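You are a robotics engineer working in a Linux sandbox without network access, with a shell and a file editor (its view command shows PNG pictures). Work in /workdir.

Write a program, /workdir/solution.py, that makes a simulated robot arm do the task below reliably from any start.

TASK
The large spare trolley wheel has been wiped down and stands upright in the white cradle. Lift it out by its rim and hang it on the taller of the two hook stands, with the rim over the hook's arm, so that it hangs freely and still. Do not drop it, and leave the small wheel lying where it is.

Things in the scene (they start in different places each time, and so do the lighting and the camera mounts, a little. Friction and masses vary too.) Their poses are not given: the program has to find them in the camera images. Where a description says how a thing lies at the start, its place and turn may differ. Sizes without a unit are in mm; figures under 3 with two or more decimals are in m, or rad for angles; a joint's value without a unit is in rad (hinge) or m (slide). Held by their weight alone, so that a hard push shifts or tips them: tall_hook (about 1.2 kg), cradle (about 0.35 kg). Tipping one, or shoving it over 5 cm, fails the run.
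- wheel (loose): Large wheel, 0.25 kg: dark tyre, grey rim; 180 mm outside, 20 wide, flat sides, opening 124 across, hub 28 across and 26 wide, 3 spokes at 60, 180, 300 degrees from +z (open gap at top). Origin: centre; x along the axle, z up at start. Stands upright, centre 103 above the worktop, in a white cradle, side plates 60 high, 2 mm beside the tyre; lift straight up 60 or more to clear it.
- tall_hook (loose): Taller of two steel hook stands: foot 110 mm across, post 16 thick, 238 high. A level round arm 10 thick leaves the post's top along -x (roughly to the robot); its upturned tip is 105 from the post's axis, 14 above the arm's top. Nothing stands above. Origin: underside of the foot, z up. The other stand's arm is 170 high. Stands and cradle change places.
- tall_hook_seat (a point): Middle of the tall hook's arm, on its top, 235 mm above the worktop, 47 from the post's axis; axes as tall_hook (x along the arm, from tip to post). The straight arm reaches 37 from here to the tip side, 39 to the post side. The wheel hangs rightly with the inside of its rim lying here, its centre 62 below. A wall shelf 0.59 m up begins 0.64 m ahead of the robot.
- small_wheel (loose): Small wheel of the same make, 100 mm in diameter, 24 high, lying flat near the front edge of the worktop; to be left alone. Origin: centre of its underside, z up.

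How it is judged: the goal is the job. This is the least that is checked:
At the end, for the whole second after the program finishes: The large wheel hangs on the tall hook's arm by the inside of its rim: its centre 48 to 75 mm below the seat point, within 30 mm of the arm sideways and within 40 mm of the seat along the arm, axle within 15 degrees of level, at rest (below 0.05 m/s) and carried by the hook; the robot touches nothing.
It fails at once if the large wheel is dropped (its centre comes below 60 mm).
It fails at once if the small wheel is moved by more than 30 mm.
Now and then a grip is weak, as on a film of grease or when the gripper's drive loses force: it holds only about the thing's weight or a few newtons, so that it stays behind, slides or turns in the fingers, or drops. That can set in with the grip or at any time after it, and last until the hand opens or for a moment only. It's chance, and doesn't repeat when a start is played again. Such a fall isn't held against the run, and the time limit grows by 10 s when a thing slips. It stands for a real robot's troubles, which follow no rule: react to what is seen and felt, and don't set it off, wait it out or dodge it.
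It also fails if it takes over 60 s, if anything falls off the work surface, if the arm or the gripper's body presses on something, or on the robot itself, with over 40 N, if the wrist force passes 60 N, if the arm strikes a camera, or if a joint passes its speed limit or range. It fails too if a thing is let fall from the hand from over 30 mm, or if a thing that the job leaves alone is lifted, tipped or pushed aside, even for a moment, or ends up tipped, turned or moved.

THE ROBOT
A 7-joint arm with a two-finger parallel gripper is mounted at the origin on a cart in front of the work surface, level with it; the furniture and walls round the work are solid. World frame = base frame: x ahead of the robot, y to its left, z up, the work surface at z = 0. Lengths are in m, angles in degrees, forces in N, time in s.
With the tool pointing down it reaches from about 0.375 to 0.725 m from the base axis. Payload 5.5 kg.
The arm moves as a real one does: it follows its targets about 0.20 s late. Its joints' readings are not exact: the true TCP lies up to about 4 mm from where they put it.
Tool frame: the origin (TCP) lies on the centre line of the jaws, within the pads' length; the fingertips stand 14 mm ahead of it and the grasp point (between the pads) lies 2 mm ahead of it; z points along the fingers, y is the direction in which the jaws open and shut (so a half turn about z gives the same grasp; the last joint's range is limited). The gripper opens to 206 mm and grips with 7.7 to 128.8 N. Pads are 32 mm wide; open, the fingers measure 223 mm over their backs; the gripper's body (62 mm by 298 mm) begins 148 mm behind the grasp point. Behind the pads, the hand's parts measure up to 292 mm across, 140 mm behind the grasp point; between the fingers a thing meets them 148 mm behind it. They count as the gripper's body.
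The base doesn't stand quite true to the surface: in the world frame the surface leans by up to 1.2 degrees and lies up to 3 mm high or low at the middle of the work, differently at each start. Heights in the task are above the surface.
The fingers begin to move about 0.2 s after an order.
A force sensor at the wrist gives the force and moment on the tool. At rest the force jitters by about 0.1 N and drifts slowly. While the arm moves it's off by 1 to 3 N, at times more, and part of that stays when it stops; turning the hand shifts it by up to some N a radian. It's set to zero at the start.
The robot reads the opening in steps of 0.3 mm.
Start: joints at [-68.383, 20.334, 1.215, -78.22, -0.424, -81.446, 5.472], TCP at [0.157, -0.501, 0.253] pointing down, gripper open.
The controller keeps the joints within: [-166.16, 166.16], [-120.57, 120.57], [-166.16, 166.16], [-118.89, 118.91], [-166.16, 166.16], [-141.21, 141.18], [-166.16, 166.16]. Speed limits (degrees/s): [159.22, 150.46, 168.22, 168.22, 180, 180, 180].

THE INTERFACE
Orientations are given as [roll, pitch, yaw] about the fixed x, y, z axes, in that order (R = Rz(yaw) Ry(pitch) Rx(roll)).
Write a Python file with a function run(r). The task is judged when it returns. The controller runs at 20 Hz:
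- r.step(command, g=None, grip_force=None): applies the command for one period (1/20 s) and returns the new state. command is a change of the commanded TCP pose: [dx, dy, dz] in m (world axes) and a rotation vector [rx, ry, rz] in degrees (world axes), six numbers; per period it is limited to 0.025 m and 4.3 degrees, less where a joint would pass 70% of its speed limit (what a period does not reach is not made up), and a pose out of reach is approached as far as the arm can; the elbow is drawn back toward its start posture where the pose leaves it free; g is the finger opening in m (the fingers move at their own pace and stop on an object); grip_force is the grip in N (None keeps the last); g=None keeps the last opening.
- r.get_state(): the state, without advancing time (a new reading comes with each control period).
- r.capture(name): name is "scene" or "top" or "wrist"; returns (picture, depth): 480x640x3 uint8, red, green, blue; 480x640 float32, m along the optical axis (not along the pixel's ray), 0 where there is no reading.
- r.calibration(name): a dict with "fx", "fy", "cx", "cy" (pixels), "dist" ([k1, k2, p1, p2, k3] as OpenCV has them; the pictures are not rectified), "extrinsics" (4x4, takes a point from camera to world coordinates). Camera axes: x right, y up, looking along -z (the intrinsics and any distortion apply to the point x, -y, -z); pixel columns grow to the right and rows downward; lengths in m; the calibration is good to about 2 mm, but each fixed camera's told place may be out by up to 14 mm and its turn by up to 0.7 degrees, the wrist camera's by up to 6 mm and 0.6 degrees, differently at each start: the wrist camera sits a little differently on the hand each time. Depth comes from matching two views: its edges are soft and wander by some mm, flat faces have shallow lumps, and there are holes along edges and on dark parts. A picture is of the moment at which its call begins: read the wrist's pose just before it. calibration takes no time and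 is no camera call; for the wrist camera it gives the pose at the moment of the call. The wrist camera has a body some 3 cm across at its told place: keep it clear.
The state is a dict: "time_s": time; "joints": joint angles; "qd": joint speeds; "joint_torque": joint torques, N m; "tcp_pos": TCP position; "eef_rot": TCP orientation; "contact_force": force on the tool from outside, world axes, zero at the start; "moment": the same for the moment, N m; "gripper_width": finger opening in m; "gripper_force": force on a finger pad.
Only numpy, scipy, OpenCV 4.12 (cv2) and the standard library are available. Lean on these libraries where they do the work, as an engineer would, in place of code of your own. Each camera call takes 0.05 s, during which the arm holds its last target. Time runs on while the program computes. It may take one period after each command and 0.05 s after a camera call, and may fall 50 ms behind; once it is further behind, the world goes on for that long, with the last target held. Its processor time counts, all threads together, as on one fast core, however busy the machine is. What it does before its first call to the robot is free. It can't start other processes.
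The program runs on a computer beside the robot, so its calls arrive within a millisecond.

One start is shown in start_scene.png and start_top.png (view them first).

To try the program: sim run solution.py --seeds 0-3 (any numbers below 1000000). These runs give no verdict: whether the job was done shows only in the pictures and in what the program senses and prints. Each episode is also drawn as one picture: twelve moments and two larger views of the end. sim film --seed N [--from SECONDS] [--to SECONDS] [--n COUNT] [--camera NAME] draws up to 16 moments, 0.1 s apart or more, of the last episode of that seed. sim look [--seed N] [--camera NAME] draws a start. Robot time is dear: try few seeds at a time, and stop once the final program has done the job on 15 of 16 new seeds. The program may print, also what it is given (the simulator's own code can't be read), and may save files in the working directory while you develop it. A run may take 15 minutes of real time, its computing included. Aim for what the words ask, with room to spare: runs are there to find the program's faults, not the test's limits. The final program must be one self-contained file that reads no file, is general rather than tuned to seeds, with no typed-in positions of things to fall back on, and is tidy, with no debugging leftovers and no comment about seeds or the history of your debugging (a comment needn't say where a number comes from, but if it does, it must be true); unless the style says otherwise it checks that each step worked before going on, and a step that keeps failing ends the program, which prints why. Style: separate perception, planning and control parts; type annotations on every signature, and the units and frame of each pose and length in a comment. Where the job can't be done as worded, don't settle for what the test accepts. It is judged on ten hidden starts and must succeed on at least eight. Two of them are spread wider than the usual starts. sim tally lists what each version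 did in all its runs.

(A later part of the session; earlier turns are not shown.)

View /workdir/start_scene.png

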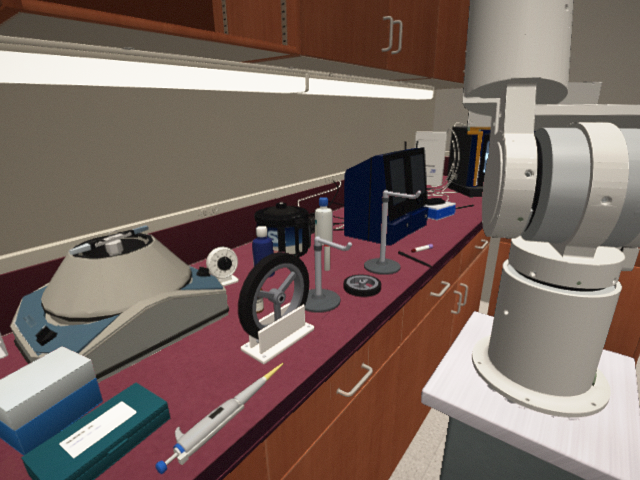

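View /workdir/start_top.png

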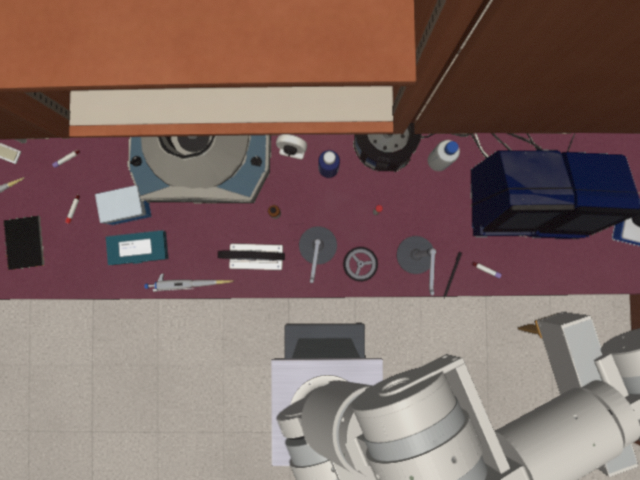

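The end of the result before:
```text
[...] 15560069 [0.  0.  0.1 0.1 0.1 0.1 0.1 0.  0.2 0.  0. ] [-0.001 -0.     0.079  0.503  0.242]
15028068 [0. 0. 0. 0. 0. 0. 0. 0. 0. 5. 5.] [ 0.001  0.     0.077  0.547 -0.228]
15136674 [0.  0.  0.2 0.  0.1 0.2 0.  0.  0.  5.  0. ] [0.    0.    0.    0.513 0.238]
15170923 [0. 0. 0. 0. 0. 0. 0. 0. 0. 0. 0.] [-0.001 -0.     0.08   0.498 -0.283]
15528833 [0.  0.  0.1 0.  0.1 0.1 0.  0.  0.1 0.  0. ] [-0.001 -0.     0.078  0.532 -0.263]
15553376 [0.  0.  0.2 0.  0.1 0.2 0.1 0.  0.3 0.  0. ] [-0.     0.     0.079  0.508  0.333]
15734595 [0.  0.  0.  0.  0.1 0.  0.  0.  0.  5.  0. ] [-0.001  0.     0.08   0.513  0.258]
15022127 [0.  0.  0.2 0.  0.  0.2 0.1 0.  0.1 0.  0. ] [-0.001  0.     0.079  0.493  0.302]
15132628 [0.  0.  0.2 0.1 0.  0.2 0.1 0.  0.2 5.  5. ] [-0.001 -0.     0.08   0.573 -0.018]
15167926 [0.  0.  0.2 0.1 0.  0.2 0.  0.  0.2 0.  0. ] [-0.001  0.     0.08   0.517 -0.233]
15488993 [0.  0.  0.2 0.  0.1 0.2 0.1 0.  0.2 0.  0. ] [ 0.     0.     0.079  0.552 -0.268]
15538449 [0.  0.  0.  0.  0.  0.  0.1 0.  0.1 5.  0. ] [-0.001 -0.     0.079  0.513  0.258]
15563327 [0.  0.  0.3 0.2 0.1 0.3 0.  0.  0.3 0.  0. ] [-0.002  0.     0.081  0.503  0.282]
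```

```bash
cd /workdir; sed -n 1,60p solution.py; echo ...; sed -n '/^# Planning/,$p' solution.py | head -330
```

```bash
cd /workdir; sed -n '/^# Planning/,$p' solution.py | tail -n +331; python3 - <<'E'
import re,collections
s=open('/workdir/solution.py').read()
print([n for n in re.findall(r'^([A-Z_]+) =',s,re.M)+re.findall(r'def (\w+)',s) if len(re.findall(r'\b'+n+r'\b',s))<2])
E
```

```text
"""Lift the large wheel out of its cradle and hang it on the taller hook stand.

The fixed cameras give rough places, the wrist camera exact ones. The hand comes
from above, pinches the top of the rim by its flat sides, threads the gap between the
upper spokes over the hook's tip and lowers the wheel until the hook is felt.

Units: m, s, N and rad.
Frames: "world" is the robot's base frame, "tool" the TCP frame. A "height" is
measured from the worktop. A "yaw" is a turn about world z, from world x.
"""
from __future__ import annotations

from dataclasses import dataclass
from typing import Any, Callable, Optional, Sequence

import cv2
import numpy as np
from scipy import ndimage
from scipy.optimize import least_squares
from scipy.spatial import KDTree
from scipy.spatial.transform import Rotation

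Array = np.ndarray
State = dict[str, Any]

# Wheel and hook (m)
TYRE_RADIUS = 0.090
RIM_INNER_RADIUS = 0.062
WHEEL_WIDTH = 0.020
CRADLED_CENTRE_HEIGHT = 0.103
SEAT_HEIGHT = 0.235
SHORT_ARM_HEIGHT = 0.170
POST_TO_SEAT = 0.047
POST_TO_TIP = 0.105
POST_RADIUS = 0.008
FOOT_RADIUS = 0.055
ARM_RADIUS = 0.005
TIP_RISE = 0.014

# Hand and wrist (m, tool frame)
FINGERTIP_Z = 0.014
PAD_FRONT_X = 0.0133      # edge of the pads nearest the camera, as the depth shows it
PAD_REAR_Z = -0.072       # bright rear edge of the pads
HAND_HALF_LENGTH = 0.155  # along the jaws
WRIST_BEHIND_TCP = 0.456  # to the axis of the sixth joint
WRIST_RADIUS = 0.053      # of that joint's housing, a cylinder across the forearm
WRIST_LEFT = 0.140        # how far the housing reaches to the left of the tool axis
WRIST_RIGHT = 0.020
CAMERA_XY = np.array([0.074, -0.016])  # place of the wrist camera

SHELF_X = 0.64  # m ahead of the robot: front of the wall shelf

PERIOD = 0.05  # s
UP = np.array([0.0, 0.0, 1.0])


class TaskError(Exception):
    """A step failed in a way that ends the program."""


...
# Planning
# --------------------------------------------------------------------------------------

LOOK_Z = 0.30           # m, world, TCP: fingertips above the stands, hand below the shelf
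OPEN_SKY_X = SHELF_X - HAND_HALF_LENGTH - 0.03  # m, world, TCP: the hand can rise past the shelf
SHELF_MARGIN = 0.014    # m between the wrist and the shelf
MAX_LEAN = np.radians(7)  # of the hand, from the worktop's normal
MAX_LOOK_TILT = np.radians(4)
BASE_BERTH = 0.42       # m from the base axis
GRASP_DEPTH = 0.024     # m of rim between the pads; the fingertips stay off the hook
CRADLE_PIVOT = 0.075    # m below the wheel's centre: it leans in the cradle about this point
LIFT_OUT = 0.100        # m, out of the cradle
THREAD_RISE = 0.027     # m of the rim above the hook's arm: centres the hook in the gap
TIP_STANDOFF = 0.028    # m from the hook's tip to the wheel's middle plane before threading
CARRY_MARGIN = 0.025    # m round the carried wheel
THREAD_ROOM = 0.007     # m wanted beside the wheel as it is threaded
HANG_ROOM = 0.003       # m wanted beside the hanging wheel
MAX_SHIFT = 0.024       # m sideways at which the hook still passes between rim and spoke
MAX_TWIST = np.radians(25)  # of the hanging wheel from the hook's arm
NOMINAL_HOLD = (TYRE_RADIUS - GRASP_DEPTH + FINGERTIP_Z) * UP  # m, tool frame: wheel's centre


@dataclass
class Pose:
    """The hand pointing down."""
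    position: Array  # m, world frame: the TCP
    yaw: float       # of the tool's x axis
    tilt: float      # about world y; positive leans the wrist back toward the robot

    def rotation(self) -> Rotation:
        """Rotation taking tool axes to world axes."""
        return Rotation.from_euler("xzy", [np.pi, self.yaw, -self.tilt])

    def moved(self, offset: Array) -> Pose:
        """The pose shifted by an offset (m, world frame)."""
        return Pose(self.position + offset, self.yaw, self.tilt)

    def backed(self, distance: float) -> Pose:
        """The pose drawn back along the fingers by a distance (m)."""
        return self.moved(self.rotation().apply(-distance * UP))

    def at_z(self, z: float) -> Pose:
        """The pose at another world z (m)."""
        return self.moved((z - self.position[2]) * UP)

    def out_from_shelf(self) -> Pose:
        """The pose drawn toward the robot until the hand is no longer under the shelf."""
        return self.moved(min(0.0, OPEN_SKY_X - self.position[0]) * heading(0.0))

    def vector(self) -> Array:
        """World x, y, z (m), yaw and tilt."""
        return np.r_[self.position, self.yaw, self.tilt]

    @staticmethod
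    def from_vector(vector: Array) -> Pose:
        """The pose with the given world x, y, z (m), yaw and tilt."""
        return Pose(np.array(vector[:3]), float(vector[3]), float(vector[4]))


def time_path(poses: Sequence[Pose], speed: float | Sequence[float], ramp: float) -> list[Pose]:
    """A pose for each period along straight legs with rounded corners.

    `speed` is in m/s, for all legs or for each; a change of velocity is spread over `ramp` s.
    """
    knots = np.array([pose.vector() for pose in poses])
    legs = np.diff(knots, axis=0)
    durations = np.maximum(np.linalg.norm(legs[:, :3], axis=1) / speed,
                           np.abs(legs[:, 3:] / np.radians([60, 15])).max(axis=1))
    times = np.r_[0.0, np.cumsum(durations + 1e-6)]
    width = max(1, round(ramp / PERIOD))
    clock = np.arange(2 - width, np.ceil(times[-1] / PERIOD) + width) * PERIOD
    columns = [np.convolve(np.interp(clock, times, column), np.ones(width) / width, "valid")
               for column in knots.T]
    return [Pose.from_vector(row) for row in np.column_stack(columns)]


def round_base(start: Pose, end: Pose) -> list[Pose]:
    """Poses from `start` to `end`, bowed outward where a straight leg would near the base."""
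    least = min(BASE_BERTH, np.hypot(*start.position[:2]), np.hypot(*end.position[:2]))
    vectors = np.linspace(start.vector(), end.vector(), 7)[1:]
    vectors[:, :2] *= np.maximum(1.0, least / np.linalg.norm(vectors[:, :2], axis=1))[:, None]
    return [Pose.from_vector(vector) for vector in vectors]


def sweeps_stand(path: Sequence[Pose], post: Array) -> bool:
    """Whether a wheel carried along the path passes over a stand at world x, y `post` (m).

    The stand's arm may point anywhere within 30 degrees of world -x.
    """
    arm = np.array([post - reach * heading(yaw)[:2] for reach in np.linspace(0, POST_TO_TIP, 5)
                    for yaw in np.radians([-30, -15, 0, 15, 30])])
    for pose in time_path(path, 0.3, PERIOD):
        offsets = arm - pose.position[:2]
        in_plane = np.abs(offsets @ heading(pose.yaw)[:2])
        along_axle = np.abs(offsets @ heading(pose.yaw + np.pi / 2)[:2])
        if ((in_plane < TYRE_RADIUS + CARRY_MARGIN) & (along_axle < 2 * CARRY_MARGIN)).any():
            return True
    return False


def clearance(wheels: Sequence[Wheel], obstacles: Array) -> float:
    """Least room (m) between the wheel, in any of its poses, and world obstacle points (m)."""
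    if len(obstacles) < 20:
        return np.inf
    return min(float(np.partition(wheel_distances(wheel, obstacles), 10)[10]) for wheel in wheels)


def hanging_wheel(hook: Hook, shift: float = 0.0, twist: float = 0.0) -> Wheel:
    """The wheel at the hook's seat, shifted to the left (m) and twisted about the vertical."""
    inner = RIM_INNER_RADIUS - ARM_RADIUS
    drop = ARM_RADIUS + np.sqrt(inner ** 2 - shift ** 2)
    return Wheel(hook.seat - drop * UP + shift * heading(hook.yaw + np.pi / 2), hook.yaw + twist)


def threading_wheels(hook: Hook, shift: float) -> list[Wheel]:
    """The wheel from before the hook's tip to above its seat, shifted to the left (m)."""
    above = hanging_wheel(hook).centre + THREAD_RISE * UP + shift * heading(hook.yaw + np.pi / 2)
    standoff = POST_TO_TIP - POST_TO_SEAT + TIP_STANDOFF
    return [Wheel(above - back * heading(hook.yaw), hook.yaw) for back in np.linspace(standoff, 0, 6)]


@dataclass
class Hanging:
    """The wheel's poses as it goes on to the hook."""
    entry: Wheel   # before the tip
    above: Wheel   # threaded, above the seat
    seated: Wheel


def plan_hanging(site: Site) -> Hanging:
    """Thread and seat the wheel squarely, or as nearly so as things beside the hook allow."""
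    def best(options: Sequence[list[Wheel]], wanted: float) -> list[Wheel]:
        """The first option with the wanted room (m), or else the roomiest."""
        return max(options, key=lambda wheels: min(wanted, clearance(wheels, site.obstacles)))

    def both_ways(limit: float, count: int) -> list[float]:
        """Values from zero out to plus and minus the limit, the smallest first."""
        return sorted(np.linspace(-limit, limit, 2 * count + 1), key=abs)

    threading = best([threading_wheels(site.hook, shift) for shift in both_ways(MAX_SHIFT, 6)],
                     THREAD_ROOM)
    seated = best([[hanging_wheel(site.hook, shift, twist)] for shift in both_ways(MAX_SHIFT / 2, 3)
                   for twist in both_ways(MAX_TWIST, 5)], HANG_ROOM)
    return Hanging(threading[0], threading[-1], seated[0])


def choose_hand_turn(axles: Sequence[tuple[Array, float]]) -> float:
    """Hand yaw minus axle yaw, a quarter turn either way, that best suits the last joint.

    `axles` holds a world place (m) and a yaw for each axle that the hand must line up with.
    """
    twists = [forearm_yaw(place) - yaw for place, yaw in axles]
    return -np.pi / 2 if max(twists) < -min(twists) else np.pi / 2


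def forearm_yaw(tcp: Array) -> float:
    """Yaw that the forearm takes, give or take the elbow's swing, for a world TCP place (m)."""
    return float(np.arctan2(tcp[1], tcp[0]) + np.radians(4))


@dataclass
class Planner:
    """Chooses the hand's poses and paths."""
    hand_turn: float   # hand yaw minus axle yaw
    bench_tilt: float  # the tilt at which the hand is square to the worktop

    def tilt_at(self, tcp: Array, pivot_drop: float) -> float:
        """Least tilt that keeps the wrist off the shelf for a world TCP place (m).

        The hand is to be tilted about a point `pivot_drop` (m) below that place.
        """
        yaw = forearm_yaw(tcp)
        housing = (WRIST_RADIUS * np.cos(yaw)
                   + max(-WRIST_LEFT * np.sin(yaw), WRIST_RIGHT * np.sin(yaw)))
        overlap = tcp[0] + self.bench_tilt * tcp[2] + housing + SHELF_MARGIN - SHELF_X
        lean = max(0.0, overlap) / (WRIST_BEHIND_TCP + pivot_drop)
        return self.bench_tilt + float(lean)

    def leaning_about(self, pivot: Array, drop: float, axle_yaw: float) -> Pose:
        """Pose whose TCP is `drop` (m) above a world point (m), leaning about that point."""
        tilt = self.tilt_at(pivot + drop * UP, drop)
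        excess = tilt - self.bench_tilt - MAX_LEAN
        if excess * (WRIST_BEHIND_TCP + drop) > SHELF_MARGIN:
            raise TaskError("the wall shelf leaves the wrist no room above the wheel")
        tilt -= max(0.0, excess)
        return Pose(pivot, axle_yaw + self.hand_turn, tilt).backed(drop)

    def look(self, target: Array, axle_yaw: float) -> Pose:
        """Pose that puts the wrist camera above world x, y `target` (m), shelf allowing."""
        pose = Pose(np.r_[target[:2], LOOK_Z], axle_yaw + self.hand_turn, 0.0)
        pose = pose.moved(-pose.rotation().apply(np.r_[CAMERA_XY, 0.0]))
        tilt = self.tilt_at(pose.position, 0.0)
        retreat = WRIST_BEHIND_TCP * max(0.0, tilt - MAX_LOOK_TILT)
        return Pose(pose.position - retreat * heading(0.0), pose.yaw, min(tilt, MAX_LOOK_TILT))

    def grasp(self, wheel: Wheel, pivot_drop: float) -> Pose:
        """Pose with the pads on either side of the top of the rim.

        The wheel can lean about a point `pivot_drop` (m) below its centre.
        """
        pivot = wheel.centre - pivot_drop * UP
        return self.leaning_about(pivot, pivot_drop + NOMINAL_HOLD[2], wheel.yaw)

    def hold(self, wheel: Wheel, held: Array) -> Pose:
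        """Pose that puts a wheel whose centre is at `held` (m, tool frame) in the given pose."""
        rim = wheel.centre + RIM_INNER_RADIUS * UP
        pose = self.leaning_about(rim, held[2] - RIM_INNER_RADIUS, wheel.yaw)
        return pose.moved(-pose.rotation().apply(held * [1.0, 1.0, 0.0]))

    def carry(self, lifted: Pose, entry: Pose, site: Site) -> list[Pose]:
        """From above the cradle to `entry`, before the hook's tip, as low as is safe.

        If the short stand was not found, it is taken to be in the way.
        """
        hook, other_post = site.hook, site.other_post
        sideways = heading(hook.yaw + np.pi / 2)
        distance = (lifted.position - entry.position) @ sideways
        berth = TYRE_RADIUS + CARRY_MARGIN + 0.015
        beside = entry.moved(np.clip(distance, -berth, berth) * sideways)
        low = [*round_base(lifted, beside), entry]
        passes_tall = abs(distance) > berth
        if passes_tall and other_post is not None and not sweeps_stand([lifted, *low], other_post):
            return low
        arm_z = hook.seat[2] - (SEAT_HEIGHT - SHORT_ARM_HEIGHT if passes_tall else 0.0)
        z = arm_z + TIP_RISE + CARRY_MARGIN + TYRE_RADIUS + NOMINAL_HOLD[2]
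        rise, fall = lifted.out_from_shelf(), entry.out_from_shelf()
        return [rise, rise.at_z(z), *round_base(rise.at_z(z), beside.out_from_shelf().at_z(z)),
                fall.at_z(z), fall, entry]


# --------------------------------------------------------------------------------------
# Control
# --------------------------------------------------------------------------------------

TRAVEL_SPEED = 0.30     # m/s
LIFT_SPEED = 0.14       # m/s, out of the cradle
CLOSE_SPEED = 0.10      # m/s, next to things
TOUCH_SPEED = 0.005     # m/s, feeling for the hook
BUMP_FORCE = 15.0       # N: stops a move through free space
CLOSE_FORCE = 6.0       # N: stops a move next to things
TOUCH_FORCE = 1.8       # N, most of the wheel's weight
GRIP_FORCE = 40.0       # N
FULL_GRIP = 100.0       # N, for a wheel that slips
SEATING_GRIP = 8.0      # N: lets the wheel yield in the fingers as it meets the hook
WIDE_OPENING = 0.070    # m: leaves room for a leaning hand
NARROW_OPENING = 0.038  # m: keeps the fingers off the hook's post and tip


class Arm:
    """Moves the hand and keeps track of the commanded pose."""

    def __init__(self, robot: Any) -> None:
        self.robot = robot
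        self.state: State = robot.get_state()
        self.target = self.measured()
        self.rest_force = np.zeros(3)  # N, world frame: what is read when nothing is touched
        self.opening: Optional[float] = None  # m
        self.grip: Optional[float] = None     # N
        self.weak_periods = 0                 # in a row with much less than the normal pad force

    def measured(self) -> Pose:
        """The pose that the joints report."""
        rotation = tool_rotation(self.state)
        tilt = np.arctan2(rotation[0, 2], -rotation[2, 2])
        x_axis = Rotation.from_euler("y", tilt).apply(rotation[:, 0])
        return Pose.from_vector(np.r_[self.state["tcp_pos"], np.arctan2(x_axis[1], x_axis[0]), tilt])

    def command(self, pose: Pose) -> None:
        """Command a pose for one period, with the fingers' present order."""
        turn = (pose.rotation() * self.target.rotation().inv()).as_rotvec(degrees=True)
        change = np.r_[pose.position - self.target.position, turn]
        self.state = self.robot.step(change, g=self.opening, grip_force=self.grip)
        self.target = pose
        weak = self.state["gripper_force"] < 0.75 * GRIP_FORCE
        self.weak_periods = self.weak_periods + 1 if weak else 0

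    def wait(self, seconds: float) -> None:
        """Hold the commanded pose."""
        for _ in range(round(seconds / PERIOD)):
            self.command(self.target)

    def settle(self) -> None:
        """Hold the commanded pose until the hand has come to rest."""
        for _ in range(15):
            before = self.measured().position
            self.wait(2 * PERIOD)
            if np.linalg.norm(self.measured().position - before) < 0.0006:
                return

    def tare(self) -> None:
        """Take the present force reading as that of a free hand."""
        readings = []
        for _ in range(3):
            self.wait(PERIOD)
            readings.append(self.state["contact_force"])
        self.rest_force = np.mean(readings, axis=0)

    def force(self) -> Array:
        """Force (N, world frame) on the hand since the last tare."""
        return self.state["contact_force"] - self.rest_force

    def move(self, poses: Sequence[Pose], speed: float | Sequence[float], limit: float,
             ramp: float = 0.4, go_on: Optional[Callable[[], bool]] = None) -> bool:
        """Follow poses at `speed` (m/s); False if stopped by a force `limit` (N) or by `go_on`."""
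        path = time_path([self.target, *poses], speed, ramp)
        for pose in path + path[-1:] * 4:
            self.command(pose)
            if np.linalg.norm(self.force()) > limit:
                self.recoil(self.measured())
                return False
            if go_on is not None and not go_on():
                return False
        return True

    def recoil(self, pose: Pose) -> None:
        """Take the command straight back to a pose that the arm has just passed."""
        for step in time_path([self.target, pose], 0.45, PERIOD):
            self.command(step)
        self.wait(0.2)

    def confirm(self) -> None:
        """Come to rest at the commanded pose, making up any motion that the controller cut."""
        goal = self.target
        for attempt in range(6):
            self.settle()
            error = goal.vector() - self.measured().vector()
            if np.linalg.norm(error[:3]) < 0.0025 and np.abs(error[3:]).max() < np.radians(1.5):
                return
            if attempt % 2:
                self.target = self.measured()
```

```text
                self.move([goal], CLOSE_SPEED, CLOSE_FORCE)
        raise TaskError(f"the arm cannot reach {goal.position.round(3)}")

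    def await_fingers(self) -> float:
        """Wait until the fingers have stopped and return the opening (m)."""
        self.wait(0.3)
        for _ in range(30):
            before = self.state["gripper_width"]
            self.wait(0.1)
            if abs(self.state["gripper_width"] - before) < 0.0005:
                break
        return float(self.state["gripper_width"])

    def holding(self) -> bool:
        """Whether the fingers are still kept apart by the wheel."""
        return self.state["gripper_width"] > 0.7 * WHEEL_WIDTH

    def grip_is_weak(self) -> bool:
        """Whether the pads have pressed too lightly for more than an instant."""
        return self.weak_periods >= 2


# --------------------------------------------------------------------------------------
# Task
# --------------------------------------------------------------------------------------

ATTEMPTS = 4
CRADLE_GUIDES = 0.035   # m of lift for which the cradle's plates still guide the wheel
SLIP_DISTANCE = 0.003   # m in the fingers
HANG_TOLERANCE = np.array([0.025, 0.015, 0.008])  # m: along the arm, sideways, up
STILL_SWING = np.array([0.003, 0.003, 0.003, 0.04])  # range of world x, y, z (m) and yaw


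class Job:
    """The steps of the task, each checked before the next."""

    def __init__(self, robot: Any) -> None:
        self.arm = Arm(robot)
        self.cameras = Cameras(robot)
        self.planner = Planner(-np.pi / 2, 0.0)

    def log(self, message: str) -> None:
        """Print a line of progress."""
        print(f"[{self.arm.state['time_s']:4.1f} s] {message}")

    def travel(self, poses: Sequence[Pose]) -> None:
        """Move through free space and come to rest."""
        if not self.arm.move(poses, TRAVEL_SPEED, BUMP_FORCE):
            raise TaskError("the hand met something in what should be free space")
        self.arm.settle()

    def cross_to(self, goal: Pose) -> None:
        """Go to the goal's level, then across to it above the things on the bench."""
        level = self.arm.target.at_z(goal.position[2])
        self.travel([level, *round_base(level, goal)])

    def calibrate_wrist(self) -> None:
        """Correct the wrist camera's mount from its view of the open fingers."""
        for _ in range(ATTEMPTS):
            shift = measure_mount_shift(self.cameras.cloud("wrist"), self.arm.state)
            if shift is not None:
                self.cameras.wrist_shift = shift
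                return
        raise TaskError("the wrist camera does not show the fingers")

    def survey(self) -> tuple[Wheel, list[Array]]:
        """Rough wheel pose and likely world x, y (m) of the stands; sets up the planner."""
        for _ in range(ATTEMPTS):
            top, scene = (BenchMap(self.cameras.cloud(name)) for name in ("top", "scene"))
            wheel = spot_wheel(top)
            places = spot_hooks(top, scene, wheel) if wheel else []
            if places:
                slope = (top.worktop.coefficients[0] + scene.worktop.coefficients[0]) / 2
                turn = choose_hand_turn([(wheel.centre, wheel.yaw), (places[0], 0.0)])
                self.planner = Planner(turn, float(slope))
                return wheel, places
        raise TaskError("the fixed cameras do not show the wheel and a hook stand")

    def find_site(self, places: Sequence[Array], cradled: Wheel) -> Site:
        """Look down on each likely world x, y (m) of its post until the tall hook is measured."""
        for place in [*places, places[0]]:
            target, yaw = place - [POST_TO_SEAT, 0.0], 0.0
            for _ in range(3):
                self.cross_to(self.planner.look(target, yaw))
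                cloud = self.cameras.cloud("wrist")
                hook = fit_hook(cloud, target)
                if hook is None:
                    break
                if np.linalg.norm(hook.seat[:2] - target) < 0.04:
                    self.log(f"hook seat at {hook.seat.round(3)}, yaw {np.degrees(hook.yaw):.0f} deg")
                    others = [post for post in places[:2]
                              if np.linalg.norm(post - hook.seat[:2]) > 2 * FOOT_RADIUS]
                    return Site(hook, obstacles_beside(cloud, hook, cradled), next(iter(others), None))
                target, yaw = hook.seat[:2], hook.yaw
        raise TaskError("no tall hook at any of the likely places")

    def find_wheel(self, guess: Wheel) -> Optional[Wheel]:
        """Look down on an upright wheel near the guess and measure it."""
        for _ in range(3):
            self.cross_to(self.planner.look(guess.centre, guess.yaw))
            wheel = fit_wheel(self.cameras.cloud("wrist"), guess, 0.035)
            if wheel is None:
                continue
            if abs((wheel.centre - guess.centre) @ heading(wheel.yaw)) < 0.02:
                self.log(f"wheel at {wheel.centre.round(3)}, yaw {np.degrees(wheel.yaw):.0f} deg")
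                return wheel
            guess = wheel
        return None

    def grip(self, grasp: Pose, opening: float) -> bool:
        """Come down on the rim with the fingers `opening` (m) apart and close them."""
        above = grasp.backed(GRASP_DEPTH + 0.015)
        self.arm.opening = opening
        self.travel([above.at_z(max(above.position[2], self.arm.target.position[2])), above])
        self.arm.tare()
        if not self.arm.move([grasp], CLOSE_SPEED, CLOSE_FORCE):
            self.log("the fingers met something on the way down")
            return False
        self.arm.confirm()
        self.arm.opening, self.arm.grip = 0.0, GRIP_FORCE
        width = self.arm.await_fingers()
        if abs(width - WHEEL_WIDTH) > 0.004 or self.arm.grip_is_weak():
            self.log(f"poor grip: {width:.4f} m, {self.arm.state['gripper_force']:.0f} N")
            return False
        return True

    def keep_hold(self) -> bool:
        """Squeeze harder if the grip fades; False once the wheel is gone."""
        if self.arm.holding() and self.arm.weak_periods and self.arm.grip == GRIP_FORCE:
            self.log("the grip has weakened: squeezing harder")
            self.arm.grip = FULL_GRIP
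        return self.arm.holding()

    def carry(self, site: Site, plan: Hanging) -> bool:
        """Lift the gripped wheel out and bring it before the hook's tip.

        If the grip fades while the cradle still guides the wheel, it is set down again.
        """
        grasp = self.arm.target
        lifted = grasp.backed(LIFT_OUT)
        path = self.planner.carry(lifted, self.planner.hold(plan.entry, NOMINAL_HOLD), site)

        def lift() -> float:
            """Distance (m) of the hand from the grasp."""
            return float(np.linalg.norm(self.arm.measured().position - grasp.position))

        def sound() -> bool:
            """Whether to carry on."""
            return self.keep_hold() and not (self.arm.grip_is_weak() and lift() < CRADLE_GUIDES)

        if self.arm.move([lifted, *path], [LIFT_SPEED] + [TRAVEL_SPEED] * len(path), BUMP_FORCE,
                         go_on=sound):
            return True
        if not self.arm.holding():
            self.log("the wheel slipped out of the fingers")
        elif lift() < LIFT_OUT - 0.03:
            self.log("the lift is not sound: setting the wheel down again")
            self.set_down(grasp)
        else:
            raise TaskError("the carried wheel met something; stopping with it in the hand")
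        return False

    def set_down(self, grasp: Pose) -> None:
        """Lower the wheel back into the cradle, gently: it may have slid down in the fingers."""
        self.arm.recoil(self.arm.measured())
        if np.linalg.norm(self.arm.target.position - grasp.position) > GRASP_DEPTH:
            self.arm.move([grasp.backed(GRASP_DEPTH)], CLOSE_SPEED / 2, CLOSE_FORCE,
                          go_on=self.arm.holding)
        self.arm.grip = SEATING_GRIP
        self.arm.wait(0.25)
        if self.arm.holding():
            self.arm.move([grasp], 4 * TOUCH_SPEED, CLOSE_FORCE, go_on=self.arm.holding)

    def measure_hold(self) -> Optional[Array]:
        """Centre (m, tool frame) of the wheel in the hand; None if it has gone."""
        for _ in range(ATTEMPTS):
            if not self.keep_hold():
                return None
            state = self.arm.robot.get_state()
            held = fit_held_wheel(self.cameras.cloud("wrist", 2), state, NOMINAL_HOLD)
            if held is not None:
                if np.linalg.norm(held - NOMINAL_HOLD) > SLIP_DISTANCE:
                    self.log(f"the wheel has moved in the fingers by {(held - NOMINAL_HOLD).round(3)}")
                    self.arm.grip = FULL_GRIP
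                return held
            self.arm.wait(PERIOD)
        raise TaskError("the wheel cannot be seen in the hand")

    def thread(self, site: Site, plan: Hanging) -> bool:
        """From before the hook's tip, thread the wheel on and seat it; False if it is lost."""
        for _ in range(ATTEMPTS):
            held = self.measure_hold()
            if held is None:
                return False
            entry = self.planner.hold(plan.entry, held)
            if self.seat([entry, self.planner.hold(plan.above, held)],
                         self.planner.hold(plan.seated, held)):
                return True
            if not self.arm.holding():
                return False
            self.log("the wheel did not go on: backing off to measure the hook again")
            self.arm.grip = GRIP_FORCE
            back = entry.moved(-0.015 * heading(site.hook.yaw))
            aside = back.moved(back.rotation().apply([-0.04, 0.0, 0.0]))
            self.arm.move([self.arm.target.at_z(entry.position[2]), back, aside], CLOSE_SPEED,
                          BUMP_FORCE, 0.25, self.arm.holding)
            self.arm.settle()
            site.hook = fit_hook(self.cameras.cloud("wrist"), site.hook.seat[:2]) or site.hook
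            plan = plan_hanging(site)
            self.arm.move([back], CLOSE_SPEED, BUMP_FORCE, 0.25, self.arm.holding)
        raise TaskError("the wheel does not go on to the hook")

    def seat(self, approach: Sequence[Pose], seated: Pose) -> bool:
        """Follow the approach along the arm and lower the wheel; True once the hook is felt."""
        self.arm.rest_force = np.array(self.arm.state["contact_force"])
        if not self.arm.move([*approach, seated.moved(0.004 * UP)], CLOSE_SPEED, CLOSE_FORCE,
                             0.25, self.keep_hold):
            short = np.linalg.norm(self.arm.measured().position - seated.position)
            return short < 0.012 and self.arm.holding()
        self.arm.grip = SEATING_GRIP
        self.arm.confirm()
        self.arm.tare()
        if self.arm.move([seated.moved(-0.008 * UP)], TOUCH_SPEED, BUMP_FORCE, PERIOD,
                         lambda: self.arm.force()[2] < TOUCH_FORCE):
            return False
        self.arm.recoil(self.arm.measured().moved(0.0007 * UP))
        self.log("the hook bears the wheel")
        return True

    def let_go(self) -> None:
        """Open the fingers and draw them clear of the wheel."""
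        self.arm.opening, self.arm.grip = NARROW_OPENING, GRIP_FORCE
        if self.arm.await_fingers() < NARROW_OPENING - 0.004:
            raise TaskError("the fingers do not open")
        self.arm.tare()
        if self.arm.target.position[2] < LOOK_Z:
            rise = min(0.05, LOOK_Z - self.arm.target.position[2])
            self.arm.move([self.arm.target.backed(rise)], CLOSE_SPEED, BUMP_FORCE)

    def watch_until_still(self, wheel: Wheel) -> Wheel:
        """Watch the wheel below the camera, for a whole swing at a time, until it is at rest."""
        for _ in range(12):
            track = []
            for _ in range(8):
                track.append(fit_wheel(self.cameras.cloud("wrist", 2), wheel, 0.02))
                self.arm.wait(PERIOD)
            poses = np.array([[*seen.centre, seen.yaw] for seen in track if seen is not None])
            if len(poses) > 5 and (np.ptp(poses, axis=0) < STILL_SWING).all():
                *centre, yaw = poses.mean(axis=0)
                return Wheel(np.array(centre), float(yaw))
        raise TaskError("the wheel does not come to rest")

    def check_hanging(self, site: Site) -> bool:
        """True once the wheel hangs still at the seat, moving it there if it hangs elsewhere.

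        False if it is not on the hook.
        """
        plan, proper = plan_hanging(site), hanging_wheel(site.hook)
        for _ in range(ATTEMPTS):
            wheel = self.find_wheel(Wheel(proper.centre, plan.seated.yaw))
            if wheel is None:
                return False
            wheel = self.watch_until_still(wheel)
            error = Rotation.from_euler("z", -proper.yaw).apply(wheel.centre - proper.centre)
            self.log(f"at rest {error.round(4)} m from its place (along the arm, sideways, up)")
            if (np.abs(error) < HANG_TOLERANCE).all():
                return True
            if self.grip(self.planner.grasp(wheel, -RIM_INNER_RADIUS), NARROW_OPENING):
                above = self.planner.hold(plan.above, NOMINAL_HOLD)
                self.seat([self.arm.target.at_z(above.position[2]), above],
                          self.planner.hold(plan.seated, NOMINAL_HOLD))
            self.let_go()
        raise TaskError("the wheel is on the hook but does not hang at its seat")

    def perform(self) -> None:
        """Do the whole task."""
        self.calibrate_wrist()
        cradled, places = self.survey()
        self.arm.opening = WIDE_OPENING
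        site = self.find_site(places, cradled)
        for _ in range(ATTEMPTS):
            plan = plan_hanging(site)
            cradled = self.find_wheel(cradled)
            if cradled is None:
                raise TaskError("the wheel is neither in its cradle nor on the hook")
            at_hook = (self.grip(self.planner.grasp(cradled, CRADLE_PIVOT), WIDE_OPENING)
                       and self.carry(site, plan))
            if at_hook and not self.thread(site, plan):
                self.log("the wheel slipped out of the fingers at the hook")
            self.let_go()
            if at_hook and self.check_hanging(site):
                self.log("done: the wheel hangs still on the tall hook")
                return
        raise TaskError(f"the wheel could not be hung in {ATTEMPTS} attempts")


def run(r: Any) -> None:
    """Entry point: hang the wheel, or print why that failed."""
    try:
        Job(r).perform()
    except TaskError as error:
        print(f"Stopped: {error}")
['run']
```

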